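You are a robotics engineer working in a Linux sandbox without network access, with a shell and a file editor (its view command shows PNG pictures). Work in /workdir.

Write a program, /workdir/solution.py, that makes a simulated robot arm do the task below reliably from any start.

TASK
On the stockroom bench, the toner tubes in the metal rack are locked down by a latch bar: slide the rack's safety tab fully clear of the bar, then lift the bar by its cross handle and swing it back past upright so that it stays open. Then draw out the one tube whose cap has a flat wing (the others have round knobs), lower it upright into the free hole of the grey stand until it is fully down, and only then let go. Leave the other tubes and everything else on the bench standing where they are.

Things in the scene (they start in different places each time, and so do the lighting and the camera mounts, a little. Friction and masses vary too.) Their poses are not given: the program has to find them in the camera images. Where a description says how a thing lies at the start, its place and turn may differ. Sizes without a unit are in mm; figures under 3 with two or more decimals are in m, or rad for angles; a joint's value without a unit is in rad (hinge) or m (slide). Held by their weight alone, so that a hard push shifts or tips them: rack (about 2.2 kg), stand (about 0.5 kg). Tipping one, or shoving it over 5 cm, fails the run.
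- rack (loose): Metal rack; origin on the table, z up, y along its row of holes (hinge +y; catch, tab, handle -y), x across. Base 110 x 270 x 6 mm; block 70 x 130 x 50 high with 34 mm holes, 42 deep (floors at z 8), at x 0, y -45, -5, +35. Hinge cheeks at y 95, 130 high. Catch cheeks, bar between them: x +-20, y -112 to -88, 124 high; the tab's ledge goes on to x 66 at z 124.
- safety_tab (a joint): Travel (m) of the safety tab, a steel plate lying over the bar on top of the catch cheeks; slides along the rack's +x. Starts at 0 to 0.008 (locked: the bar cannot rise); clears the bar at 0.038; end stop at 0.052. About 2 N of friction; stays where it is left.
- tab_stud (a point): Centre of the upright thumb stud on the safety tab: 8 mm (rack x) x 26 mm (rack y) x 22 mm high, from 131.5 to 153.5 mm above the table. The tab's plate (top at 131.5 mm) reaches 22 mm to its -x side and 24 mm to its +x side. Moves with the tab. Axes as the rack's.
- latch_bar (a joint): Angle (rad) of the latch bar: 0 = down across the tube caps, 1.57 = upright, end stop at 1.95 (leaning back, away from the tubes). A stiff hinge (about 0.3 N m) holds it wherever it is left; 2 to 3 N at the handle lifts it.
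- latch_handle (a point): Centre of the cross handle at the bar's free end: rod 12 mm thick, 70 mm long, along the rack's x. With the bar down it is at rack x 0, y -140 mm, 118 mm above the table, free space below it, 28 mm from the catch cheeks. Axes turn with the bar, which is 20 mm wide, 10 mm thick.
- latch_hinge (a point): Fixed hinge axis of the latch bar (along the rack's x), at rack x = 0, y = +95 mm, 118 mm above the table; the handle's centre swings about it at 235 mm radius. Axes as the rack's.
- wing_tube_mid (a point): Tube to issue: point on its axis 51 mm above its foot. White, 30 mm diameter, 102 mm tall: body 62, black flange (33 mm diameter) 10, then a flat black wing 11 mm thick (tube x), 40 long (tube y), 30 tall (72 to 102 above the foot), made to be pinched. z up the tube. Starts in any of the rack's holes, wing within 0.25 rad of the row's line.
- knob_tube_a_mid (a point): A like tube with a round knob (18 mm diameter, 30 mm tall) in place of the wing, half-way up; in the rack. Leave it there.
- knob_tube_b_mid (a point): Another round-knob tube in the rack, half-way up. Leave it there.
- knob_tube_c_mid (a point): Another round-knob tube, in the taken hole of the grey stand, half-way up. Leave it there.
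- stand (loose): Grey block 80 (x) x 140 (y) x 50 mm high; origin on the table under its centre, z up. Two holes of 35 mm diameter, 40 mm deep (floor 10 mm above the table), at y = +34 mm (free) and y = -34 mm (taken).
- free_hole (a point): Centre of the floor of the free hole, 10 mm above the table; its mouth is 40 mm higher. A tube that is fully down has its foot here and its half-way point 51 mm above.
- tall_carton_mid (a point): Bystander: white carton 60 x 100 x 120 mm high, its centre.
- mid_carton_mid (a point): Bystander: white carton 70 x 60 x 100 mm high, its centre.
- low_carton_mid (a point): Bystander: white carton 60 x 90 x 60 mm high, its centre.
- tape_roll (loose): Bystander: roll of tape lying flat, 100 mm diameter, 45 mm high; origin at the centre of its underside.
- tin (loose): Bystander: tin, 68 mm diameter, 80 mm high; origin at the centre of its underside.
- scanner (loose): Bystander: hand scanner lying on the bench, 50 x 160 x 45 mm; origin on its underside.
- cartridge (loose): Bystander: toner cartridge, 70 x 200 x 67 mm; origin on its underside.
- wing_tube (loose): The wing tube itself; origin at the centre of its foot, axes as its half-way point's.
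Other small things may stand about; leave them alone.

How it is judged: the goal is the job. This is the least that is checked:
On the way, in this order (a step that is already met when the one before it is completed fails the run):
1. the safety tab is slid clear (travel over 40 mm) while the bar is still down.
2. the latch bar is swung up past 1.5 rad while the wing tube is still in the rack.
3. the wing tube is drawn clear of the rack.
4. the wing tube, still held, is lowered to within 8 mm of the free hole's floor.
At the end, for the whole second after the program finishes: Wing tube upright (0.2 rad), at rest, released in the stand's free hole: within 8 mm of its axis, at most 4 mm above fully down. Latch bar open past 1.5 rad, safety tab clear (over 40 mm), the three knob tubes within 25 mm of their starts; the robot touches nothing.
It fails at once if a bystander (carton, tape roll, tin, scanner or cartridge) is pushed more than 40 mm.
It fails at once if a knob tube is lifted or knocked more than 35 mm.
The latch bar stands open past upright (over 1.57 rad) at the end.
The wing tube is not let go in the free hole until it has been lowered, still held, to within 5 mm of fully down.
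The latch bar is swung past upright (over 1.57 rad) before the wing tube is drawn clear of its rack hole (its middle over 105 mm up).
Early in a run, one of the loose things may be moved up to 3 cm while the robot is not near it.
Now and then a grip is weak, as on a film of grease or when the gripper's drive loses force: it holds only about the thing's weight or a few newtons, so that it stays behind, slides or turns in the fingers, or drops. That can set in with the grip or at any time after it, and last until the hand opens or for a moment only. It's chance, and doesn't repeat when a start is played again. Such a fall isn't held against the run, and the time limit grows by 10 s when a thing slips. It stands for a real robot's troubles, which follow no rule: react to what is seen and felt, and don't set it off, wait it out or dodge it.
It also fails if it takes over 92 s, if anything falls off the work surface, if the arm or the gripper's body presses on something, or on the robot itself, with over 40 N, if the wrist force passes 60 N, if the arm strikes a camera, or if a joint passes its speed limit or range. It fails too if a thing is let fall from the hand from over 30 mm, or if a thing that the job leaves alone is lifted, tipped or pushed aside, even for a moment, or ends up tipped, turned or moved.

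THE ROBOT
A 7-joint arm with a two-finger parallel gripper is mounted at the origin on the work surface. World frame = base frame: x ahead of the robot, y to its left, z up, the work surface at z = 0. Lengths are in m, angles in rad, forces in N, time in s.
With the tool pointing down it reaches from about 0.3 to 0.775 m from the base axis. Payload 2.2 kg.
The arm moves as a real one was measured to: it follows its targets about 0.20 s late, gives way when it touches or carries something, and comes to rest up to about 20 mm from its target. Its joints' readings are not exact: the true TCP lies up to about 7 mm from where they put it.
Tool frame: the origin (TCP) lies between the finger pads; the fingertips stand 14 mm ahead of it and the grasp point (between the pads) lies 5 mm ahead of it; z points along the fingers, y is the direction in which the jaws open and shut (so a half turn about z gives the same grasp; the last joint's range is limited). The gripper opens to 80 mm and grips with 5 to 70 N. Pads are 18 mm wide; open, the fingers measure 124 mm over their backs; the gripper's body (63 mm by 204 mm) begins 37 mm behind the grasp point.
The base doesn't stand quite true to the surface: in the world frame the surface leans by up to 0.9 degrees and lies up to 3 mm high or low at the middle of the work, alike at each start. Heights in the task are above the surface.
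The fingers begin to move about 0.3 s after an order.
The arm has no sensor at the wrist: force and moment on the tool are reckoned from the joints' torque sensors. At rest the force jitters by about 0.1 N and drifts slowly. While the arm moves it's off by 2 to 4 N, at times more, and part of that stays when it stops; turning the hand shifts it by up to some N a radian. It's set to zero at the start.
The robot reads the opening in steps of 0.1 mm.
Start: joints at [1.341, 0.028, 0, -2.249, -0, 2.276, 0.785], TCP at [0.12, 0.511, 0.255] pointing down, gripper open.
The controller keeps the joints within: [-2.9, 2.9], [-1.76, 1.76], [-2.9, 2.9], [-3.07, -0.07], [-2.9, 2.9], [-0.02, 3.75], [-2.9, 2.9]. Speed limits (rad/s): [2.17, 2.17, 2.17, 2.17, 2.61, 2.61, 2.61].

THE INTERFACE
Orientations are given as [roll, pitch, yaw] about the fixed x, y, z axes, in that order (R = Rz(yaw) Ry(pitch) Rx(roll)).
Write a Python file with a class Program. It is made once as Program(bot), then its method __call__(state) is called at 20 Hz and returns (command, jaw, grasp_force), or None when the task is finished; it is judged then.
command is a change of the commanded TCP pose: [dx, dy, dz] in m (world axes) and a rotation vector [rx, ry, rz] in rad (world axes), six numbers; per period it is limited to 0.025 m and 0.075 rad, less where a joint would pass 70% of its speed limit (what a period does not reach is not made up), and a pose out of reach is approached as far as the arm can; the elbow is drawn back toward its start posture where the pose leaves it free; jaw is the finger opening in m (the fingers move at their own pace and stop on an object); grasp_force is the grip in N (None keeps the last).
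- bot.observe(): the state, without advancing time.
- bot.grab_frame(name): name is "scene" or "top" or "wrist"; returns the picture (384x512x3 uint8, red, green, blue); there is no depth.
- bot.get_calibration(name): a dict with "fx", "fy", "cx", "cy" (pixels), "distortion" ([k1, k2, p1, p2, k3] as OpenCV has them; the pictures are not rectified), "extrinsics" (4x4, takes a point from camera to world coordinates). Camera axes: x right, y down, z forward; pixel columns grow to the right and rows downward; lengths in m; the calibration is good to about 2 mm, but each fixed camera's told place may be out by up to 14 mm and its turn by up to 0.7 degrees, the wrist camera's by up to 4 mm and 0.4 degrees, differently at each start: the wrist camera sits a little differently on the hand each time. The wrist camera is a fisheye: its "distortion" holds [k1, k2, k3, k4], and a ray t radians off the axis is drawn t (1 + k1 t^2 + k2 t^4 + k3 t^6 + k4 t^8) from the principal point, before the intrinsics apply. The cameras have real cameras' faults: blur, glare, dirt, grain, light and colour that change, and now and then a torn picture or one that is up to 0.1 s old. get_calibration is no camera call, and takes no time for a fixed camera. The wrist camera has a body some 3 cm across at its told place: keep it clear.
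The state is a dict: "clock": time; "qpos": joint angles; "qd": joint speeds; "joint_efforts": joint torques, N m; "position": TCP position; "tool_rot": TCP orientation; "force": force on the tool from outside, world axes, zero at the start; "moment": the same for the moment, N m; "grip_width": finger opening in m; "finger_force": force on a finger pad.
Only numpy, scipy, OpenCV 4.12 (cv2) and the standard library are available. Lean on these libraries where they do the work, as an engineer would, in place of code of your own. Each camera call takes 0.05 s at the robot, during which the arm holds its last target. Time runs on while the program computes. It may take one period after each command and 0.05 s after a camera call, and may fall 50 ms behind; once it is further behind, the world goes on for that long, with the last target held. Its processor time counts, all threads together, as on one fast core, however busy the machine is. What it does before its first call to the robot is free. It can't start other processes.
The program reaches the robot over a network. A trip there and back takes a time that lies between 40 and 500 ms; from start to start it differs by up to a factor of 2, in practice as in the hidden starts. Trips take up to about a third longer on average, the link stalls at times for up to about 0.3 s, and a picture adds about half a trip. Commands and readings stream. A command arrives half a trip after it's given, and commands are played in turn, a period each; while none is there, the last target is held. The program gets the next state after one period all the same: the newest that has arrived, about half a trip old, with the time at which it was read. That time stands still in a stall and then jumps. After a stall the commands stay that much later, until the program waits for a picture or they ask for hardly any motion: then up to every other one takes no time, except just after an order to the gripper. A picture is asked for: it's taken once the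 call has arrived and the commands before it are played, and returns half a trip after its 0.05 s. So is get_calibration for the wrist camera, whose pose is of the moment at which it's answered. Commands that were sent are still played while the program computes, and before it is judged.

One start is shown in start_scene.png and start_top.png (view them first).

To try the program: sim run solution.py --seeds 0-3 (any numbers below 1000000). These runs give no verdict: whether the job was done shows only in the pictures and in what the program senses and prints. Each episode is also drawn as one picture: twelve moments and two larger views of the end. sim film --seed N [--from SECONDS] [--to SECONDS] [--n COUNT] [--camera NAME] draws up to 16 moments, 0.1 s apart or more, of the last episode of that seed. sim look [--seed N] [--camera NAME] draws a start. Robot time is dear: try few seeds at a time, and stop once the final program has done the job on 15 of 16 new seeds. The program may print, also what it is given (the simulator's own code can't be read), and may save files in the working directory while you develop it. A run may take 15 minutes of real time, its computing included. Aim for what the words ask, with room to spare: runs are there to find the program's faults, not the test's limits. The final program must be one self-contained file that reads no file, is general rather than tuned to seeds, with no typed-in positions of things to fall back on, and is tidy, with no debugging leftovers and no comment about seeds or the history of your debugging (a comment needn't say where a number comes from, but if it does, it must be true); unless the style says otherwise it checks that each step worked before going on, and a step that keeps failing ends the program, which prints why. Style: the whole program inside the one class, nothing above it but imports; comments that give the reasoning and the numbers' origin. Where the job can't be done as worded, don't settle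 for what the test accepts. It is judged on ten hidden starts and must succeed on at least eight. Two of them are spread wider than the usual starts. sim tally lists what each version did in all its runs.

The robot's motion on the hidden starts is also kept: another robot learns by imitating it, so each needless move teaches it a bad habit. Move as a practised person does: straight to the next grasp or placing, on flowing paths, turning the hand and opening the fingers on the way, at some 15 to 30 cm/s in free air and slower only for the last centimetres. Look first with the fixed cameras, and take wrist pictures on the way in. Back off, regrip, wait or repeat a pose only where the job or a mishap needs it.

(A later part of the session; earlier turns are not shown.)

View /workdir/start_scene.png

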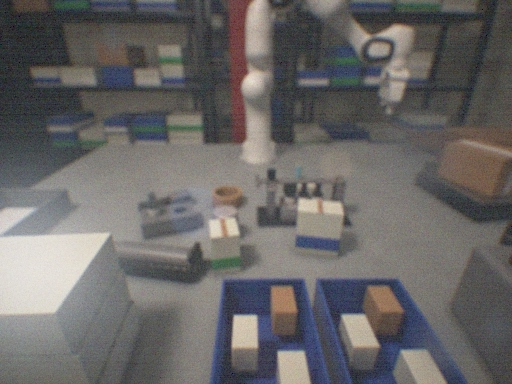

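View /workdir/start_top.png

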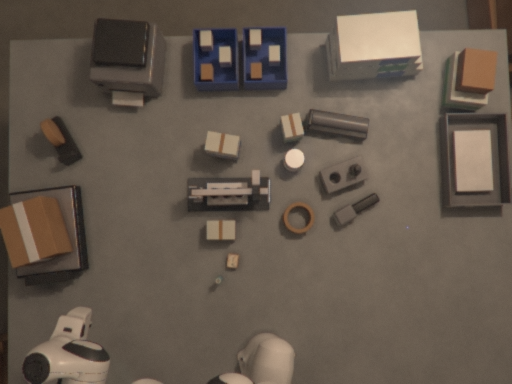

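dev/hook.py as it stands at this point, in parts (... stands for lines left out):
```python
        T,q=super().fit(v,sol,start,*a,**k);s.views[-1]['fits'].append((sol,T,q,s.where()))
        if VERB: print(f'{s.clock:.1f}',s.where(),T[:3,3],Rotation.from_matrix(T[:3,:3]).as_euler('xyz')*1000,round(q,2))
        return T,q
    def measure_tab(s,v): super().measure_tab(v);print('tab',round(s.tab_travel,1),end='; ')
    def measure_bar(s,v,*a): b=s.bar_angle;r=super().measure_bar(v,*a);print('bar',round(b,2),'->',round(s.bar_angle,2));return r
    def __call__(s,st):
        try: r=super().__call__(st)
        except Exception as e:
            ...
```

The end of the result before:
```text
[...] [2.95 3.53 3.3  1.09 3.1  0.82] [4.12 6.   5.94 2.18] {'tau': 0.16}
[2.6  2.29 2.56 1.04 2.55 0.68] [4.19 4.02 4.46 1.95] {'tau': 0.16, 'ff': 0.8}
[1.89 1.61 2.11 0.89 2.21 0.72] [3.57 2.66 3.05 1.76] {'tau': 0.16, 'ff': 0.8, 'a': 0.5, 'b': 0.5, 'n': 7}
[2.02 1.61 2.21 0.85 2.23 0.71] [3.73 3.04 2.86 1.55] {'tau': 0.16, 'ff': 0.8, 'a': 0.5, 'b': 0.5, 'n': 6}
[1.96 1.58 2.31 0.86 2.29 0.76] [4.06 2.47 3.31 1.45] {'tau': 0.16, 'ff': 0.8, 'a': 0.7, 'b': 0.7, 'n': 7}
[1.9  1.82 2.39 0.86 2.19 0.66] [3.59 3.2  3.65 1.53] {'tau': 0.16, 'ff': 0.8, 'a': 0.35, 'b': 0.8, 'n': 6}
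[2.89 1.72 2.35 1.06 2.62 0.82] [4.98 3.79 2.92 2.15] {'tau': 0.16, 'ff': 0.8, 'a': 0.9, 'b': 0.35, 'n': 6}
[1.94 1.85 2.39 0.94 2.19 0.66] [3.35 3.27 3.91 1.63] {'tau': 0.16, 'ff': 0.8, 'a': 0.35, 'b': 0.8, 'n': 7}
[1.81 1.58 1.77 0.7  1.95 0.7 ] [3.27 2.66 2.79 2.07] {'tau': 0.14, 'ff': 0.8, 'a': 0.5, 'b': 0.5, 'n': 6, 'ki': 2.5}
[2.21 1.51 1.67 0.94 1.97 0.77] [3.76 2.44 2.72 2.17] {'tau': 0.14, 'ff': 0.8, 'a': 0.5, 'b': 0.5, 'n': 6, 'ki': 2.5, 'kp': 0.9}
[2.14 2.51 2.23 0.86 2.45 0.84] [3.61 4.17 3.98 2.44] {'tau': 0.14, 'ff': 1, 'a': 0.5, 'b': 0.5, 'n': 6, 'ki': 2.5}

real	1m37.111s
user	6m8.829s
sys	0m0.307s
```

```bash
cd /workdir; cat > dev/ed.py <<'E'
def sub(f,a,b):
    f='parts/'+f+'.py';s=open(f).read(); assert a in s,a; open(f,'w').write(s.replace(a,b,1))
def between(f,a,b,t):
    f='parts/'+f+'.py';s=open(f).read(); i=s.index(a); j=s.index(b,i) if b else len(s); open(f,'w').write(s[:i]+t+s[j:])
E
PYTHONPATH=dev python3 - <<'E'
from ed import *
m='2_motion'
between(m,'    G = dict','\n    def start_motion','')
sub(m,"self.G['n']","7")
sub(m,"        self.tare = np.zeros(3)\n","        self.forces = [self.force] * 20\n        self.tare = self.force              # the force reading in free air\n")
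sub(m,"        G = self.G\n","");sub(m,"        G = self.G\n","")
sub(m,"(turn + G['ez'] * inverse @ (self.error * metres)) / G['w']","turn / 0.002")
sub(m,"        torque = G['ff'] * self.FRICTION * self.sliding + G['dd'] * (damper - G['tau'] * spring) @ turn / self.PERIOD","        # Cancelling all the friction overshoots. The damping is evened out to a lag of 0.14 s, not cancelled.\n        torque = 0.75 * self.FRICTION * self.sliding + (damper - 0.14 * spring) @ turn / self.PERIOD")
sub(m,"G['a']","0.5");sub(m,"G['b']","0.5");sub(m,"[G['ki'], G['kr']]","[2.5, 1.2]");sub(m,"[G['kp'], 0]","[0.6, 0]")
sub(m,"self.expected[3] @ tip","self.expected[4] @ tip");sub(m,"+ 1e-9), 0, 1)","+ 1e-9), -1, 1)")
sub(m,"            tip = self.pose(self.tip)\n","            self.forces = self.forces[1:] + [self.force]\n            tip = self.pose(self.tip)\n")
sub(m,"self.soft @ (self.force - self.tare) / self.STIFFNESS","self.soft @ (self.load() / self.STIFFNESS - 0.6 * error[:3])")
between(m,'    def pushes','    def wait','''    def stiffen(self):
        """Stop giving way, and stay where that has led the hand."""
        shift = self.soft @ self.gap(self.hand, self.goal)[:3]
        self.goal = self.moved(self.goal, shift)
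        self.lagged, self.expected = [self.goal] * 2, [self.goal] * 7
        self.trim[:3] -= shift
        self.soft = np.zeros((3, 3))

    def load(self):
        """Force on the hand, over the last 0.1 s, beyond what it read in free air."""
        return np.mean([*self.forces[-2:], self.force], 0) - self.tare

    def pushes(self, newtons):
        return lambda: np.linalg.norm(self.load()) > newtons

''')
sub(m,'        picture = self.bot.grab_frame("wrist")','        self.tare = np.median(self.forces, 0)\n        picture = self.bot.grab_frame("wrist")')
j='1_job'
between(j,'    def refit_rack','    def measure_tab','''    def refit_rack(self, view):
        """The joints' errors change with the arm's posture, so each new picture renews the rack's pose."""
        rack, found = self.locate(view, self.rack_shape(), self.rack, 44, 0)
        if found < 0.6:
            rack, found = self.locate(view, self.rack_shape(), self.rack, 44, 0.1)
        if found > 0.45:
            self.rack = rack

''')
sub(j,"self.grid(range(-7, 8)), 0.6)","self.grid(range(-7, 8), (-1, 0, 1)), 0.6)")
between(j,"        # The pad is 40 from","    def at_handle",'''        def blocked():
            if self.squeeze > 0.4:      # the pad feels the stud
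                felt.append(self.local(self.rack, self.put(self.hand, self.GRASP))[0] - lead)
            return np.linalg.norm(self.load()) > 9

        # The pad is 40 from the hand's middle and the stud's face 4 from its own. At z 148 the fingertips
        # run 5 above the tab's plate.
        lead = 40 - 4
        end = self.TAB_GOAL + lead
        way_in = []
        for _ in range(self.TRIES):
            felt = [0]
            start = min(self.tab_travel, 30) + lead - 14
            if not (yield from self.move(*way_in, (at(start, -104, 166), self.NEAR), (at(start + 1, -100, 148), 80),
                                         (at(end, -100, 148), self.SLOW), until=blocked)):
                yield from self.wait(0.8, lambda: blocked() or self.off_goal() @ self.rack[:3, 0] < 2)
            yield from self.move((self.moved(self.goal, self.rack[:3, :3] @ (-8, -6, 1)), 80),
                                 (self.moved(self.goal, self.rack[:3, :3] @ (-24, -46, 3)), 150),
                                 (self.above_handle(), 150))
            view = yield from self.look()
            self.tab_travel = max(felt)
            self.refit_rack(view)
            if self.tab_travel < 43:
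                self.measure_tab(view)
            if self.tab_travel >= 43:
                return
            end = min(end + 3, 53 + lead)
            way_in = [(at(10, -140, 178), self.NEAR)]
        raise self.Failure(f"the safety tab stays at {self.tab_travel:.0f} mm")

''')
between(j,"    def open_bar","    def measure_bar",'''    def level_rack(self):
        """Drop most of the rack's fitted tilt, keeping the handle in place. The tilt includes the error
        of the hand's own attitude, which over the bar's length would misplace the hinge by 5 mm."""
        handle = self.bar_pose(self.bar_angle) @ self.pose((0, -self.RADIUS, 0))
        turn = 0.7 * np.cross(self.rack[:3, 2], (0, 0, 1))
        self.rack = self.moved(self.rack @ handle, np.r_[0, 0, 0, turn]) @ np.linalg.inv(handle)

    def open_bar(self):
        """Pinch the ends of the 70 mm handle and carry it round the hinge."""
        def lost():
            if self.opening > 68:
                self.bar_angle = self.hand_angle()
            # The hinge decides the path: across it the hand gives way, or it would drag the rack.
            along = (self.rack @ self.bar_pose(self.bar_angle))[:3, 2]
            self.soft = np.eye(3) - np.outer(along, along)
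            return self.opening < 66 or np.linalg.norm(self.load()) > 13

        for _ in range(self.TRIES):
            bumped = yield from self.move((self.at_handle(self.bar_angle) @ self.pose((0, 0, -27)), 50),
                                          (self.at_handle(self.bar_angle), self.SLOW), until=self.pushes(7))
            slipped = True
            if not bumped and (yield from self.pinch(70, 25)):
                self.level_rack()
                arc = np.linspace(self.bar_angle, self.BAR_GOAL, 31)[1:]
                speeds = np.minimum(180, 70 + 600 * np.minimum(arc - arc[0], arc[-1] - arc).clip(0))
                slipped = yield from self.move(*[(self.at_handle(a), v) for a, v in zip(arc, speeds)], until=lost)
                self.jaw = 80           # the arm arrives within the fingers' 0.3 s delay
                slipped = slipped or (yield from self.wait(0.3, lost))
            yield from self.open_jaws(80)
            self.stiffen()
            if self.bar_angle > (1.84 if slipped else 1.78):
                return
            # The hinge holds the bar where it was left: find it again and go on from there.
            print(f"The handle is not in the fingers, at about {self.bar_angle:.2f} rad; gripping again.")
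            yield from self.move((self.goal @ self.pose((0, 0, -25)), self.NEAR), (self.above_handle(), self.NEAR))
            view = yield from self.look()
            self.measure_bar(view)
            self.refit_rack(view)
            self.measure_bar(view)
            yield from self.move((self.above_handle(), self.NEAR))
        raise self.Failure(f"the latch bar will not go beyond {self.bar_angle:.2f} rad")

''')
between(j,"    def measure_bar",None,'''    def measure_bar(self, view):
        angles = np.unique(np.clip(self.bar_angle + np.arange(-0.3, 0.15, 0.015), 0, 1.95))
        _, bar = self.search(view, self.bar, [self.rack @ self.bar_pose(a) for a in angles], self.grid((-3, 0, 3)))
        bar, _ = self.fit(view, self.bar, bar, (2, 0, 0, 0.02, 0, 0))
        self.bar_angle = -Rotation.from_matrix(self.rack[:3, :3].T @ bar[:3, :3]).as_rotvec()[0]

    def rank_holes(self, view):
        """The rack's holes as (y, wing's turn), the one most likely to hold the wing first."""
        scores = []
        for y in self.HOLE_LEAN:
            poses = [self.rack @ self.pose((0, y, 8), (0, 0, a)) for a in np.linspace(-0.25, 0.25, 7)]
            play = self.grid((-1.5, 0, 1.5), (-1.5, 0, 1.5))
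            wing, tube = self.search(view, self.wing_tube[2:], poses, play, 0.5)
            knob, _ = self.search(view, self.knob_tube[2:], poses[3:4], play, 0.5)
            scores.append((wing - knob, y, self.gap(tube, self.rack)[5]))
        print(np.round(np.array(scores) * (100, 1, 100)).tolist())
        return [s[1:] for s in sorted(scores, reverse=True)]

    def issue_tube(self):
        # Wing and flange are both black: only from the side does the wing stand out against the block.
        # The way there starts level, so that the palm and the camera pass over the handle.
        yield from self.move((self.moved(self.goal, self.rack[:3, :3] @ (0, -45, 6)), 180),
                             (self.hand_at(self.rack, (50, -25, 165), 0.1), self.FAST), jaw=(0.45, self.WING_JAW))
        view = yield from self.look()
        self.refit_rack(view)
        holes = self.rank_holes(view)
        tube = None
        for _ in range(self.TRIES + 1):
            if tube is None:
                y, turn = holes[0]
                # The hand follows only part of the wing's turn, for the stud's sake; the tube turns the rest.
                tube = self.rack @ self.pose((0, y, 8), (0, 0, np.clip(turn, -0.12, 0.12)))
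                lean = self.HOLE_LEAN[y]
            if not (yield from self.take_tube(tube, lean)):
                if 15 < self.opening < 21:      # an 18 mm knob
                    holes = holes[1:] + holes[:1]
                    tube = None
                print(f"The fingers stand at {self.opening:.0f} mm, not on the wing; trying again.")
                yield from self.let_go()
                continue
            placed = (yield from self.carry_tube()) and (yield from self.lower_tube())
            yield from self.let_go()
            view = yield from self.look()
            seated = self.tube_at(view, self.stand @ self.pose(self.FLOOR))
            if placed and seated is not None:
                return
            raise self.Failure("lost")
        raise self.Failure("the wing tube could not be kept in the fingers")

    def tube_at(self, view, place):
        """The wing tube's pose if the picture shows it standing at about that place."""
        span = range(-4, 5, 2)
        poses = [place @ self.pose(turn=(0, 0, a)) for a in np.linspace(-0.6, 0.6, 9)]
        _, tube = self.search(view, self.wing_tube[1:], poses, self.grid(span, span), 0.7)
        tube, found = self.fit(view, self.wing_tube[1:], tube, (2, 2, 1, 0.01, 0.01, 0.1))
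        return tube if found > 0.3 else None

    def take_tube(self, tube, lean):
        """Pinch the wing 12 below its top, which keeps the palm above the 120 mm carton."""
        grasp = self.hand_at(tube, self.PINCH, lean)
        bumped = yield from self.move((self.moved(grasp, 30 * tube[:3, 2]), 150), (grasp, self.SLOW),
                                      until=self.pushes(7))
        if bumped or not (yield from self.pinch(11, 40)):
            return False
        self.held = np.linalg.inv(self.hand) @ tube
        self.held[1, 3] = 0             # the jaws centre it
        return True

    def let_go(self):
        yield from self.open_jaws(self.WING_JAW)
        self.tip = self.GRASP
        yield from self.move((self.moved(self.goal, (0, 0, 45)), 150))

    def dropped(self):
        return self.opening < 7

    def holding_at(self, foot):
        """Hand pose that has the tube upright with its foot at this point of the stand."""
        return self.stand @ self.pose(foot) @ np.linalg.inv(self.held)

    def carry_tube(self):
        """Draw the tube straight up past its neighbours, then over the stud to above the stand."""
        start, end = self.goal, self.holding_at(self.HOVER)
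        up = (start @ self.held)[:3, 2]
        way = self.gap(end, start) * (1, 1, 0, 1, 1, 1)
        distance = np.linalg.norm(way[:3])
        legs = [(self.moved(start, 45 * up), 100)]
        if distance > 60:
            # 180 up, the foot clears the stud by 15 mm even if the wing has slid to the very fingertips.
            legs += [(self.moved(start, way * min(ahead / distance, 0.7) + np.r_[rise * up, 0, 0, 0]), self.FAST)
                     for ahead, rise in ((0, 140), (15, 172), (60, 184), (170, 180))]
        return not (yield from self.move(*legs, (end, self.FAST), until=self.dropped))

    def measure_tube(self, view):
        """See how the tube really sits in the fingers: it can slide, and turn about the jaw axis."""
        pivot = self.pose(self.PINCH)
        shape = self.placed(np.linalg.inv(pivot), self.wing_tube)
        tube, found = self.fit(view, shape, view.hand @ self.held @ pivot, (1, 2, 2, 0.03, 0.015, 0.02))
        poses = [tube @ self.pose(turn=(a, 0, 0)) for a in np.linspace(-0.3, 0.3, 11)]
        _, other = self.search(view, shape, poses, self.grid((0,), range(-8, 9, 2), range(-18, 11, 2)))
        other, more = self.fit(view, shape, other, (1, 2, 2, 0.03, 0.015, 0.02))
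        tube = (other if more > found + 0.08 else tube) @ np.linalg.inv(pivot)
        self.held = np.linalg.inv(view.hand) @ tube
        self.tip = self.held[:3, 3]
        self.mask(view, tube, self.wing_tube)

    def sight_hole(self):
        """Fix the foot and the hole in one picture, so that the camera's errors cancel between them."""
        for _ in range(self.TRIES):
            view = yield from self.look()
            if self.dropped():
                return False
            self.measure_tube(view)
            stand, found = self.locate(view, self.stand_body, self.stand, 48, 0.15)
            shown = self.sample(view.clear, self.pixels(view, stand, self.hole[0].corners)).mean()
            if found > 0.5:
                self.stand = stand
                if shown > 0.55:
                    return True
            # Further towards the taken hole, the tube hides less of the free one.
            foot = np.add(self.HOVER, (0, -6, 0) if found > 0.5 else (0, -35, 20))
            yield from self.move((self.holding_at(foot), self.NEAR))
        raise self.Failure("the wrist camera does not find the stand's free hole")

    def lower_tube(self):
        """Lower the tube until it is felt to stand on the hole's floor; False if it left the fingers."""
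        def foot():
            return self.local(self.stand, self.put(self.hand, self.tip)) - self.FLOOR

        def stopped():
            return self.dropped() or self.load()[2] > (3.5 if foot()[2] < 7 else 5.5)

        # The hole leaves 2.5 mm all round. If a new look does not help, aim a little to each side.
        for aim in ((0, 0), (0, 0), (0, 2.5), (0, -2.5), (2.5, 0), (-2.5, 0)):
            def at(height):
                return self.holding_at(np.add(self.FLOOR, (*aim, height)))

            if not (yield from self.sight_hole()):
                return False
            if not (yield from self.move((at(76), self.NEAR), (at(46), 70), until=stopped)):
                yield from self.wait(1, lambda: np.linalg.norm(foot()[:2] - aim) < 1.2)
                if not (yield from self.move((at(36), 35), (at(6), self.SLOW), (at(-8), 25), until=stopped)):
                    yield from self.wait(0.5, stopped)
            if self.dropped():
                return False
            if foot()[2] < 5:
                return True
            print(f"The tube stops {foot()[2]:.0f} mm above the floor; lifting it to look again.")
            yield from self.move((at(60), 80), (self.holding_at(self.HOVER), self.NEAR), until=self.dropped)
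        raise self.Failure("the tube does not go down the free hole")

''')
sub('0_head',"    MOUTH = (0, 34, 50)                 # of the stand's free hole\n",'''    PINCH, WING_JAW = (0, 0, 90), 36    # grasp point on the tube; opening on the way to it
    FLOOR = (0, 34, 10)                 # of the stand's free hole
    HOVER = (0, 22, 125)                # foot above the stand's own tube, and the hole in view beside it
''')
E
python3 - <<'E'
s=open('/workdir/dev/hook.py').read()
s=s.replace("    def __call__(s,st):","""    def level_rack(s): print('tab',round(s.tab_travel,1),'grasp off',s.off_goal(),s.load());super().level_rack()
    def stiffen(s): print('bar',round(s.bar_angle,2),s.off_goal());super().stiffen()
    def let_go(s): print('letgo',s.local(s.stand,s.put(s.hand,s.tip)),s.load(),'held',getattr(s,'held',np.eye(4))[:3,3]);return super().let_go()
    def __call__(s,st):""")
open('/workdir/dev/hook.py','w').write(s)
E
sh mk.sh; sim run dev/run.py --seeds 1-2; python3 dev/an.py -1 2.5 30 5
```

View /workdir/m.png

```text
seed 1: ran (50.26 s, 0.96 s of it while the program computed)
  peaks (forces smoothed over 0.04 s; joint_speed as a share of its limit): {'wrist_N': 9.39, 'joint_speed': 0.4}
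  printed:
    0.0 calibrate_wrist [-1.3 -3.3 -1.1] [-0. -0. -0.] 0.72
    data/r_2177887_47.pkl
    4.3 reach_rack/locate [496.4 110.9  -2.4] [-16.8   0.1 296.8] 0.71
    8.1 slide_tab/refit_rack/locate [498.1 110.3  -3.8] [-25.2   0.4 295.5] 0.75
    tab 46.5 grasp off [-1.   0.2  2.4] [-1.   2.  -0.6]
    bar 1.86 [ 0.5  1.7 -2.5]
    15.4 issue_tube/refit_rack/locate [500.  113.2   1.7] [-27.  -15.8 292.4] 0.61
    [[-2.0, -45.0, -17.0], [9.0, -5.0, -25.0], [36.0, 35.0, 0.0]]
    21.1 issue_tube/lower_tube/sight_hole/measure_tube [ 580.2 -220.9  209.6] [   4.    36.  -206.3] 0.59
    21.1 issue_tube/lower_tube/sight_hole/measure_tube [ 581.1 -218.6  211.9] [-197.9   42.3 -206.3] 0.7
    21.1 issue_tube/lower_tube/sight_hole/locate [ 564.2 -249.4    3.2] [  -2.7    1.  -270.4] 0.77
    The tube stops 35 mm above the floor; lifting it to look again.
    25.1 issue_tube/lower_tube/sight_hole/measure_tube [ 570.  -228.2  223. ] [ -13.7    2.3 -267.3] 0.75
    25.1 issue_tube/lower_tube/sight_hole/measure_tube [ 570.4 -228.2  223.3] [ -14.6    6.8 -266. ] 0.86
    25.1 issue_tube/lower_tube/sight_hole/locate [ 559.4 -264.7    4.2] [  -1.3    1.8 -267.3] 0.6
    26.4 issue_tube/lower_tube/sight_hole/measure_tube [ 567.3 -249.2  220.4] [  10.7    5.9 -268.2] 0.76
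    26.4 issue_tube/lower_tube/sight_hole/measure_tube [ 567.5 -249.1  220.7] [  11.7   10.  -266.9] 0.7
    26.4 issue_tube/lower_tube/sight_hole/locate [ 563.9 -247.6    3.5] [  -1.1    1.6 -264.9] 0.9
    The tube stops 38 mm above the floor; lifting it to look again.
    30.0 issue_tube/lower_tube/sight_hole/measure_tube [ 567.9 -226.   220.6] [   9.4   -4.8 -264. ] 0.75
    30.0 issue_tube/lower_tube/sight_hole/measure_tube [ 568.1 -226.1  221.1] [   8.6   -2.  -263.7] 0.75
    30.0 issue_tube/lower_tube/sight_hole/locate [ 560.9 -259.6    2.5] [   0.5    1.6 -247.5] 0.67
    31.0 issue_tube/lower_tube/sight_hole/measure_tube [ 566.3 -246.5  216.8] [   3.7   12.6 -252.7] 0.75
    31.0 issue_tube/lower_tube/sight_hole/measure_tube [ 566.5 -246.4  218.3] [   2.    15.2 -252.2] 0.75
    31.0 issue_tube/lower_tube/sight_hole/locate [ 564.7 -246.6    2.3] [   0.8    1.5 -256. ] 0.89
    The tube stops 39 mm above the floor; lifting it to look again.
    34.9 issue_tube/lower_tube/sight_hole/measure_tube [ 568.  -225.8  220.1] [  11.4   -6.2 -257.4] 0.75
    34.9 issue_tube/lower_tube/sight_hole/measure_tube [ 568.1 -225.7  221.7] [   9.5   -4.  -257.6] 0.8
    34.9 issue_tube/lower_tube/sight_hole/locate [ 562.8 -259.2    1.9] [   2.5    1.6 -221.1] 0.67
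    36.0 issue_tube/lower_tube/sight_hole/measure_tube [ 567.2 -246.9  215.8] [  -1.5   17.  -223.8] 0.75
    36.0 issue_tube/lower_tube/sight_hole/measure_tube [ 567.3 -246.6  217.4] [  -2.1   20.4 -224.3] 0.7
    36.0 issue_tube/lower_tube/sight_hole/locate [ 564.5 -246.6    3.2] [   2.     1.8 -273.8] 0.79
    The tube stops 37 mm above the floor; lifting it to look again.
    39.9 issue_tube/lower_tube/sight_hole/measure_tube [ 568.1 -225.6  221.2] [  11.9   -5.7 -276.8] 0.79
    39.9 issue_tube/lower_tube/sight_hole/measure_tube [ 568.2 -225.5  222.9] [   9.7   -4.2 -277.6] 0.79
    39.9 issue_tube/lower_tube/sight_hole/locate [ 559.  -258.6    4. ] [   3.4    2.5 -299.2] 0.6
    41.0 issue_tube/lower_tube/sight_hole/measure_tube [ 562.4 -244.4  219.8] [   6.6    4.4 -299.4] 0.79
    41.0 issue_tube/lower_tube/sight_hole/measure_tube [ 562.3 -244.3  221.4] [   7.7    7.2 -299.7] 0.74
    41.0 issue_tube/lower_tube/sight_hole/locate [ 565.5 -246.3    2.6] [   3.3    1.7 -260.6] 0.89
    The tube stops 38 mm above the floor; lifting it to look again.
    44.5 issue_tube/lower_tube/sight_hole/measure_tube [ 570.1 -225.   219.5] [  12.6   -1.2 -263.1] 0.79
    44.5 issue_tube/lower_tube/sight_hole/measure_tube [ 570.2 -224.9  221. ] [  10.7    0.3 -264.5] 0.83
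    44.5 issue_tube/lower_tube/sight_hole/locate [ 565.  -259.5    2. ] [   5.3    2.  -205.4] 0.67
    45.6 issue_tube/lower_tube/sight_hole/measure_tube [ 568.4 -247.2  215.2] [   4.1   11.9 -209.3] 0.78
    45.6 issue_tube/lower_tube/sight_hole/measure_tube [ 568.4 -246.8  217.4] [   0.7   12.5 -210.3] 0.72
    45.6 issue_tube/lower_tube/sight_hole/locate [ 565.9 -246.1    1.9] [   5.6    1.8 -257.4] 0.79
    The tube stops 38 mm above the floor; lifting it to look again.
    Stopped: the tube does not go down the free hole
seed 2: ran (45.42 s, 0.87 s of it while the program computed)
  peaks (forces smoothed over 0.04 s; joint_speed as a share of its limit): {'wrist_N': 10.77, 'joint_speed': 0.33}
  printed:
    0.0 calibrate_wrist [-2.8  0.  -0.2] [-0. -0.  0.] 0.58
    data/r_2177887_233.pkl
    3.7 reach_rack/locate [554.5 234.6  -2.7] [ -12.6   -3.8 -313.1] 0.67
    8.2 slide_tab/refit_rack/locate [553.6 233.3  -1.3] [ -26.8   -7.5 -297.8] 0.65
    tab 44.8 grasp off [-0.2  0.3 -0.1] [-3.3 -1.6  2.2]
    bar 1.87 [ 4.2  2.1 -3.9]
    15.3 issue_tube/refit_rack/locate [556.2 237.2   0.3] [  -8.8  -24.3 -300.9] 0.57
    15.3 issue_tube/refit_rack/locate [556.2 237.2   0.3] [  -8.8  -24.3 -300.9] 0.57
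    [[2.0, -45.0, -17.0], [-16.0, -5.0, -8.0], [37.0, 35.0, -25.0]]
    22.0 issue_tube/lower_tube/sight_hole/measure_tube [ 476.6 -307.7  213.4] [   8.7   33.8 -103.6] 0.74
    22.0 issue_tube/lower_tube/sight_hole/measure_tube [ 477.1 -304.7  210.4] [ -33.4   44.9 -108.3] 0.67
    22.0 issue_tube/lower_tube/sight_hole/locate [ 459.3 -332.9   -1.1] [  -2.6   -0.3 -108.6] 0.67
    The tube stops 43 mm above the floor; lifting it to look again.
    25.3 issue_tube/lower_tube/sight_hole/measure_tube [ 461.2 -309.3  217.9] [   5.9  -23.4 -109.3] 0.76
    25.3 issue_tube/lower_tube/sight_hole/measure_tube [ 461.8 -307.8  213. ] [-212.   -21.8 -108.2] 0.65
    25.3 issue_tube/lower_tube/sight_hole/locate [ 466.7 -330.6   -2. ] [-2.2 -0.1 38.1] 0.59
    The tube stops 46 mm above the floor; lifting it to look again.
    28.1 issue_tube/lower_tube/sight_hole/measure_tube [ 463.8 -307.8  212.8] [-4.1 -7.6 39.3] 0.84
    28.1 issue_tube/lower_tube/sight_hole/measure_tube [ 463.7 -307.4  206.4] [-21.   -6.4  41.3] 0.72
    28.1 issue_tube/lower_tube/sight_hole/locate [ 471.6 -330.1   -0.2] [ -2.1   0.4 187.1] 0.51
    The tube stops 8 mm above the floor; lifting it to look again.
    32.6 issue_tube/lower_tube/sight_hole/measure_tube [ 466.3 -307.9  215.5] [ -0.7  -4.5 196.9] 0.81
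    32.6 issue_tube/lower_tube/sight_hole/measure_tube [ 466.  -308.7  207.2] [ -8.2  -5.9 204. ] 0.76
    32.6 issue_tube/lower_tube/sight_hole/locate [ 476.5 -329.6   -0. ] [ -1.6   0.8 332. ] 0.52
    The tube stops 44 mm above the floor; lifting it to look again.
    36.0 issue_tube/lower_tube/sight_hole/measure_tube [ 467.8 -307.5  216.7] [ -5.   -5.9 335.3] 0.81
    36.0 issue_tube/lower_tube/sight_hole/measure_tube [ 467.6 -307.5  209.8] [-18.2  -4.3 336.8] 0.74
    36.0 issue_tube/lower_tube/sight_hole/locate [ 473.1 -330.8   -0.6] [ -0.3   0.7 220.2] 0.5
    37.2 issue_tube/lower_tube/sight_hole/measure_tube [ 479.7 -342.9  236. ] [ -0.8   7.2 332.1] 0.74
    37.2 issue_tube/lower_tube/sight_hole/measure_tube [ 477.1 -333.3  243.7] [-301.2   13.5  343.3] 0.69
    37.2 issue_tube/lower_tube/sight_hole/locate [ 471.1 -331.    -4.3] [ -2.9   0.  148.1] 0.62
    The tube stops 48 mm above the floor; lifting it to look again.
    40.3 issue_tube/lower_tube/sight_hole/measure_tube [ 465.4 -308.2  212.2] [ -6.6  -3.  142.3] 0.81
    40.3 issue_tube/lower_tube/sight_hole/measure_tube [ 465.4 -308.1  205.6] [-21.2  -0.1 141.7] 0.7
    40.3 issue_tube/lower_tube/sight_hole/locate [ 475.1 -329.7   -3.8] [ -2.8   0.4 289. ] 0.54
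    The tube stops 12 mm above the floor; lifting it to look again.
    Stopped: the tube does not go down the free hole
seed 1 drawn, picture: /workdir/pics/film_6_1.png
seed 2 drawn, picture: /workdir/pics/film_6_2.png
2 run
2.71 reach_rack/move [-39.8  32.5 212.1] e [-2.9 -1.3 -0. ] tr [3. 1. 0.] F [ 2.5  3.  -0.5] 80.0 0
2.96 reach_rack/move [-14.8 -28.2 207.5] e [-0.7 -0.3 -0.1] tr [2. 1. 0.] F [ 2.3  0.6 -0.4] 80.0 0
3.21 reach_rack/move [ 10.7 -88.4 204.1] e [ 0.7  0.6 -1.6] tr [ 2.  1. -1.] F [ 3.8 -0.6 -0.5] 80.0 0
3.46 h_rack/look/wait [  23.6 -119.1  196.4] e [1.7 0.6 3.7] tr [3. 1. 0.] F [ 2.1 -0.   0.2] 80.0 0
3.71 h_rack/look/wait [  28.1 -117.1  196.9] e [-2.5 -2.   3.2] tr [3. 1. 3.] F [ 3.   2.  -3.1] 80.0 0
3.96 h_rack/look/wait [  28.3 -118.   200.2] e [-2.3 -2.  -0.2] tr [ 1. -1.  3.] F [ 2.1  1.9 -0.2] 80.0 0
4.33 slide_tab/move [ 21.2 -91.4 200.5] e [-0.4  0.5  0.5] tr [ 0. -1.  3.] F [ 1.1  2.7 -1.4] 80.0 0
4.69 slide_tab/move [ 20.9 -89.3 200.2] e [-0.1 -1.7  0.6] tr [-0. -2.  3.] F [ 1.3  1.1 -1.7] 80.0 0
4.94 slide_tab/move [ 21.4 -94.4 192.7] e [ 0.6  0.5 -0. ] tr [ 0. -2.  4.] F [3.4 0.1 0.2] 80.0 0
5.19 slide_tab/move [  22.2 -101.6  167.4] e [3.3 1.  0.4] tr [ 2. -1.  4.] F [ 2.5  0.5 -0.3] 80.0 0
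5.44 slide_tab/move [ 29.4 -98.9 149.7] e [ 1.6 -1.7  2.2] tr [ 3. -2.  5.] F [ 0.6  0.3 -0.2] 80.0 0
5.69 slide_tab/move [ 44.  -98.5 148.8] e [-0.  -1.5 -0.5] tr [ 4. -3.  5.] F [-0.5  2.5 -0.8] 80.0 1
5.94 slide_tab/move [ 55.9 -98.4 148.6] e [-0.  -1.6 -0.6] tr [ 4. -4.  4.] F [-0.9  2.9 -0.6] 80.0 1
6.19 slide_tab/move [ 69.5 -98.3 148.5] e [-0.  -1.7 -0.5] tr [ 4. -5.  4.] F [-1.5  3.6 -1.6] 80.0 1
6.44 slide_tab/wait [ 80.7 -98.3 148.5] e [-0.  -1.7 -0.5] tr [ 4. -6.  4.] F [ 0.5  4.1 -0. ] 80.0 1
6.69 slide_tab/move [ 82.9 -99.6 148.2] e [ 0.5 -0.3 -0.3] tr [ 4. -6.  3.] F [ 2.2  3.  -0.2] 80.0 1
6.94 slide_tab/move [  81.8 -104.7  148.5] e [-1.   0.8 -0.1] tr [ 3. -6.  3.] F [ 4.7  2.3 -0.1] 80.0 0
7.19 slide_tab/move [  73.3 -125.6  150.3] e [-4.6  2.7 -0.5] tr [ 1. -5.  3.] F [ 3.5  0.2 -0.7] 80.0 0
7.44 slide_tab/move [-31.6 222.7 149.7] e [-5.4  5.   1.2] tr [-0. -2.  3.] F [-0.   2.6 -2.8] 80.0 0
7.69 de_tab/look/wait [-63.1 206.1 151.7] e [-0.4  0.6 -0.3] tr [-2.  0.  4.] F [ 1.1  3.2 -1.2] 80.0 0
7.94 de_tab/look/wait [-75.4 202.7 153.9] e [ 3.7 -1.5 -2.4] tr [-0. -1.  3.] F [ 2.4  1.  -0.4] 80.0 0
8.31 open_bar/move [-75.5 201.8 153.4] e [ 3.8 -0.7 -1.4] tr [ 2. -1.  2.] F [2.2 1.4 0.6] 80.0 0
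8.56 open_bar/move [-75.7 203.4 149.1] e [ 3.7 -1.4 -0.6] tr [ 4. -2.  1.] F [0.8 2.  0.5] 80.0 0
8.81 open_bar/move [-75.5 207.3 135.6] e [ 2.3 -1.3 -0.6] tr [ 6. -3.  1.] F [0.9 2.1 0.5] 80.0 0
9.06 open_bar/move [-75.6 209.4 121.7] e [ 0.7 -0.1 -0.1] tr [ 7. -3.  1.] F [ 2.8  2.7 -0.2] 80.0 0
9.31 n_bar/pinch/wait [-75.8 211.2 114.5] e [ 0.3 -1.   3.4] tr [ 7. -3.  2.] F [ 0.5  4.1 -1.2] 80.0 0
9.56 n_bar/pinch/wait [-74.7 210.6 115.1] e [-0.7 -0.3  2.7] tr [ 7. -4.  4.] F [ 1.5  3.  -0.1] 73.0 0
9.81 open_bar/move [-74.4 210.3 115.3] e [-2.8  2.2  2.4] tr [ 6. -3.  5.] F [ 0.2  3.8 -1.2] 69.6 25
10.06 open_bar/move [-74.5 210.3 116.2] e [0.4 0.7 0.1] tr [ 5. -3.  6.] F [ 2.6  3.2 -2.3] 69.6 25
10.31 open_bar/move [-74.6 210.7 128.5] e [-1.3  1.2 -0.1] tr [ 5. -3.  6.] F [ 1.6  3.6 -4.7] 69.6 25
10.56 open_bar/move [-76.1 214.  157.2] e [-0.3  1.1 -0.3] tr [ 5. -2.  6.] F [ 2.3  2.4 -4.6] 69.6 25
10.81 open_bar/move [-81.6 224.6 199.2] e [-0.   3.2 -1.1] tr [ 6. -2.  6.] F [ 3.2  3.3 -5.7] 69.6 25
11.06 open_bar/move [   1.7 -105.1  239.9] e [-0.1  0.1 -0.1] tr [ 4. -3.  5.] F [ 3.1  0.2 -3.2] 69.6 25
11.31 open_bar/move [  1.8 -78.5 275.1] e [ 1.5  0.8 -0.7] tr [ 5. -3.  5.] F [ 4.  -0.2 -3.2] 69.6 25
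11.56 open_bar/move [  1.9 -47.1 303.8] e [-0.8  0.6 -0.9] tr [ 5. -3.  4.] F [ 2.1 -0.1 -2.5] 69.6 25
11.81 open_bar/move [  1.9 -10.3 327. ] e [-0.9 -0.1  0.1] tr [ 5. -2.  4.] F [ 2.4 -2.7 -1.9] 69.6 25
12.06 open_bar/move [  2.1  31.2 343.5] e [-5.6 -0.8  2.6] tr [ 4. -2.  4.] F [-0.9 -1.8  1.2] 69.6 25
12.31 open_bar/move [  1.6  75.5 352.1] e [ 0.7 -0.1  0.2] tr [ 3. -2.  4.] F [ 3.9 -1.9 -0.1] 69.6 25
12.56 open_bar/move [  1.  118.3 352.7] e [ 2.3 -0.  -0. ] tr [ 3. -2.  5.] F [ 4.3 -1.3 -0.5] 69.6 25
12.81 open_bar/move [  0.5 148.6 348.4] e [-3.6  0.3  1.2] tr [ 2. -2.  6.] F [ 2.   0.2 -0.2] 69.6 25
13.06 open_bar/wait [  0.3 162.  345.3] e [-1.9  0.5  1.6] tr [ 2. -2.  6.] F [ 1.8 -0.3  1.5] 69.6 25
13.31 r/open_jaws/wait [  0.1 164.5 344.6] e [-1.8  4.2 -1.8] tr [-0. -0.  5.] F [ 2.   0.7 -0.3] 72.5 0
13.56 issue_tube/move [ -1.8 171.6 342.2] e [ 0.9 -1.7  0.7] tr [ 1. -0.  3.] F [ 3.4  1.2 -1.1] 80.0 0
13.81 issue_tube/move [ -0.4 165.  342.9] e [-0.6  0.1  0.6] tr [ 1. -0.  4.] F [ 3.5  2.2 -0.5] 80.0 0
14.06 issue_tube/move [  3.3 129.8 342.3] e [-2.   1.6 -3.3] tr [-0. -0.  3.] F [3.  3.6 0.7] 80.0 0
14.31 issue_tube/move [  9.9  89.4 304.9] e [1.3 0.5 0. ] tr [-0.  1.  2.] F [2.5 1.1 0.1] 73.0 0
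14.56 issue_tube/move [ 23.1  51.5 252. ] e [ 1.9 -3.2  3.2] tr [ 1. -0.  3.] F [ 3.3  2.6 -0.1] 48.6 0
14.81 issue_tube/move [ 35.6   8.8 205.1] e [ 3.  -0.3  1.1] tr [ 3. -1.  5.] F [ 2.3  1.9 -1.2] 36.2 0
15.06 e_tube/look/wait [ 49.1 -21.1 170.5] e [-0.5  0.3 -0.3] tr [ 3. -1.  4.] F [ 2.7  1.4 -1.4] 36.0 0
15.42 e/take_tube/move [ 52.  -27.8 158.8] e [-2.  -0.2  2. ] tr [ 3. -1.  6.] F [ 2.9  1.2 -0.4] 36.0 0
15.67 e/take_tube/move [ 53.  -27.9 159.6] e [-2.3 -0.9  1.5] tr [ 1. -2.  7.] F [ 2.3  0.8 -1. ] 36.0 0
15.92 e/take_tube/move [ 41.3 -18.1 157.9] e [ 1.  -0.2 -2.3] tr [ 1. -2.  6.] F [ 2.9  2.  -0.4] 36.0 0
16.17 e/take_tube/move [ 20.    8.  145.4] e [ 1.7 -0.3 -3.5] tr [ 2. -2.  4.] F [2.6 2.8 0.6] 36.0 0
16.42 e/take_tube/move [  3.   30.4 129. ] e [ 1.7 -1.3 -2.1] tr [ 3. -3.  2.] F [2.2 0.6 1.2] 36.0 0
16.67 e/take_tube/move [  0.4  34.5 113.2] e [-0.   0.1  0. ] tr [ 3. -3.  2.] F [0.2 1.5 0.4] 36.0 0
16.92 _tube/pinch/wait [ -0.9  33.8 100.5] e [0.9 1.2 0. ] tr [ 4. -2.  2.] F [ 1.7  0.8 -1.4] 36.0 0
17.17 _tube/pinch/wait [ 0.1 34.7 97.1] e [-0.1  0.3  1. ] tr [ 4. -2.  3.] F [2.2 2.5 0.8] 36.0 0
17.42 _tube/pinch/wait [ 1.2 34.9 97.9] e [-1.2  0.1  0.1] tr [ 3. -2.  3.] F [ 2.6  1.3 -1.1] 19.4 0
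17.67 /carry_tube/move [ 0.7 34.3 97.7] e [-0.7  0.7  0.3] tr [ 3. -2.  3.] F [ 0.6  1.8 -1.4] 10.9 39
17.92 /carry_tube/move [ 0.6 34.5 97.8] e [-0.6  0.5  0. ] tr [ 2. -1.  3.] F [ 1.9  2.5 -2.1] 10.9 39
18.17 /carry_tube/move [  0.6  35.8 107.2] e [-0.6 -0.8 -0. ] tr [ 2. -1.  3.] F [ 0.3 -0.4 -2.8] 10.9 39
18.42 /carry_tube/move [  0.9  35.7 135. ] e [-0.9 -0.8 -0. ] tr [ 2. -2.  3.] F [ 0.5  1.4 -4.2] 10.9 39
18.67 /carry_tube/move [ -0.   36.2 187.1] e [-0.1 -2.3 -0.1] tr [ 1. -3.  3.] F [ 4.1  0.7 -3.2] 10.9 39
18.92 /carry_tube/move [ -0.9  24.1 250.6] e [-0.1 -5.4 -4.4] tr [ 1. -6.  2.] F [3.1 2.8 0.5] 10.9 39
19.17 /carry_tube/move [ -4.3 -30.3 277.1] e [ 0.2 -0.4 -3.1] tr [ 1. -7. -1.] F [2.  0.5 0. ] 10.9 39
19.42 /carry_tube/move [-10.3 -95.5 270.3] e [ 2.2 -0.5  4.5] tr [ 2. -7. -0.] F [ 0.8  2.3 -2.8] 10.9 39
19.67 /carry_tube/move [-79.5 194.3 267.5] e [-2.2 -1.6  2.1] tr [ 5. -6.  2.] F [ 0.2  1.2 -2.9] 10.9 39
19.92 /carry_tube/move [-54.7 135.7 250.8] e [ 0.3 -0.4  1.6] tr [ 5. -6.  3.] F [ 0.4 -0.1 -1.9] 10.9 39
20.17 /carry_tube/move [-27.5  79.3 232.2] e [ 0.1 -0.5  1.5] tr [ 5. -7.  4.] F [-0.1  0.3 -2. ] 10.9 39
20.42 t_hole/look/wait [ -5.   28.8 216.9] e [1.2 0.5 0.4] tr [ 5. -7.  5.] F [ 1.8 -0.7 -4.4] 10.9 39
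20.67 t_hole/look/wait [  1.1  12.8 210.3] e [-0.6  6.   4.5] tr [ 6. -3.  7.] F [ 1.8 -2.4 -1.7] 10.9 39
20.92 t_hole/look/wait [  5.6  24.3 213. ] e [-5.5 -3.   1.7] tr [ 3. -2.  8.] F [-0.7  0.5 -3.6] 10.9 39
21.34 /lower_tube/move [  4.8   9.9 121.4] e [-3.6  3.9  1.1] tr [ 1. -2.  9.] F [-0.3  0.9 -2.1] 10.9 39
21.59 /lower_tube/move [  3.5  18.7 115.7] e [-2.6 -1.2 -0.3] tr [-2. -1. 10.] F [ 2.6  0.1 -2.5] 10.9 39
21.84 /lower_tube/move [-4.9 30.3 97.1] e [ 5.1 -2.9 -1.8] tr [-0. -3.  8.] F [-0.1  2.  -1.6] 10.9 39
22.09 /lower_tube/move [-5.6 26.5 72.4] e [4.4 6.5 0.4] tr [ 3. -1.  9.] F [-0.1  0.2 -2.1] 10.9 39
22.34 /lower_tube/wait [-1.5 37.6 58.2] e [ 1.5 -3.7 -0. ] tr [ 5. -0.  9.] F [-0.2  1.1 -3. ] 10.9 39
22.59 /lower_tube/wait [-0.1 38.3 56.2] e [ 0.1 -4.3 -0. ] tr [ 5. -4.  9.] F [-1.1  1.6 -1.2] 10.9 39
22.84 /lower_tube/move [-0.3 31.4 57. ] e [ 0.3  2.6 -0.9] tr [ 5. -3.  8.] F [ 1.3  0.1 -2.4] 10.9 39
23.09 /lower_tube/move [ 0.4 37.2 56.7] e [-0.4 -3.2 -0. ] tr [ 5. -3.  8.] F [-1.   2.5 -1.6] 10.9 39
23.34 /lower_tube/move [-0.7 36.3 49.6] e [ 0.7 -2.3 -0. ] tr [ 5. -6.  8.] F [-0.8  0.1 -2.8] 10.9 39
23.59 /lower_tube/move [ 1.3 32.  44.7] e [0. 0. 0.] tr [ 5. -6.  8.] F [-1.5  0.4  4.8] 10.9 39
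23.84 /lower_tube/move [ 3.  31.7 45.6] e [-1.7  0.4 -0.1] tr [ 5. -5.  8.] F [ 1.8 -0.6 -2. ] 10.9 39
24.09 /lower_tube/move [ 1.8 29.3 51.6] e [-0.8  3.2 -0.2] tr [ 4. -4.  8.] F [-0.9 -1.5 -5.1] 10.9 39
24.34 /lower_tube/move [ 1.5 31.8 73.4] e [-1.3  0.2  0. ] tr [ 3. -3.  8.] F [ 0.1  0.1 -3.4] 10.9 39
24.59 /lower_tube/move [  2.   28.3 102.4] e [-2.  -1.4 -0.3] tr [ 2. -4.  8.] F [ 1.4  0.4 -2.9] 10.9 39
24.84 t_hole/look/wait [  0.1  20.  124.9] e [-0.1  2.2 -1. ] tr [ 1. -3.  8.] F [ 0.8 -1.5 -2.5] 10.9 39
25.28 /sight_hole/move [  0.5  38.7 129.4] e [ 0.1 -1.1 -3.6] tr [ 2. -3.  6.] F [ 0.5  1.8 -1.9] 10.9 39
25.53 /sight_hole/move [ -0.2  35.9 128.1] e [ 0.8  0.1 -2.3] tr [ 2. -3.  4.] F [ 0.9  0.9 -3.3] 10.9 39
25.78 t_hole/look/wait [ -2.4  20.2 120.4] e [ 2.5 -0.2  4.7] tr [ 3. -3.  5.] F [ 0.1  0.6 -2.8] 10.9 39
26.03 t_hole/look/wait [  0.4  14.1 123.7] e [-0.4  2.   1.3] tr [ 4. -2.  7.] F [ 1.5 -2.1 -3.8] 10.9 39
26.28 t_hole/look/wait [  3.   18.6 126.1] e [-3.  -2.6 -1.1] tr [ 2. -3.  7.] F [ 0.9  0.3 -3.7] 10.9 39
26.70 /lower_tube/move [  2.6  -2.7 126.9] e [-2.6  0.6 -0.3] tr [ 0. -3.  6.] F [ 0.8 -0.5 -2.4] 10.9 39
26.95 /lower_tube/move [ -1.    3.3 118.8] e [1.  0.9 0.8] tr [-0. -2.  7.] F [-0.7 -0.4 -4.8] 10.9 39
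27.20 /lower_tube/move [ -4.2  18.4 101.5] e [4.2 0.7 0.6] tr [ 2. -2.  7.] F [ 0.8  0.1 -3.7] 10.9 39
27.45 /lower_tube/move [-0.9 33.1 81.6] e [ 0.9 -1.5 -0.3] tr [ 4. -2.  7.] F [ 0.9 -0.5 -4.3] 10.9 39
27.70 /lower_tube/move [ 0.  33.1 62.9] e [-0.   0.8  0. ] tr [ 4. -2.  7.] F [ 1.9  0.6 -2.1] 10.9 39
27.95 /lower_tube/move [-0.6 33.  54.9] e [0.6 1.  0.4] tr [ 4. -2.  7.] F [-0.   1.5 -4.3] 10.9 39
28.20 /lower_tube/move [ 1.1 33.8 53.9] e [-1.1  0.2  0. ] tr [ 4. -1.  7.] F [ 1.8  1.2 -4. ] 10.9 39
28.45 /lower_tube/move [ 2.1 34.  47.6] e [0. 0. 0.] tr [ 3. -1.  7.] F [-0.1 -2.6  2.4] 10.9 39
28.70 /lower_tube/move [ 3.4 33.9 47.9] e [-1.3  0.2 -0.1] tr [ 2. -1.  7.] F [-0.1 -0.5 -4. ] 10.9 39
28.95 /lower_tube/move [ 4.1 35.6 54.4] e [-2.6 -1.7 -0.3] tr [ 1. -2.  7.] F [ 1.1  0.6 -5.6] 10.9 39
29.20 /lower_tube/move [ 2.7 34.1 76.4] e [-2.4 -2.2 -0.4] tr [-1. -3.  7.] F [ 0.7 -0.4 -3.9] 10.9 39
29.45 /lower_tube/move [ -0.2  28.8 105.8] e [ 0.2 -2.5 -0.5] tr [-1. -4.  7.] F [ 0.5 -0.9 -2.4] 10.9 39
29.70 t_hole/look/wait [ -0.9  24.1 126.2] e [ 0.9 -2.  -1.8] tr [-1. -6.  6.] F [ 0.2 -0.4 -2.8] 10.9 39
```

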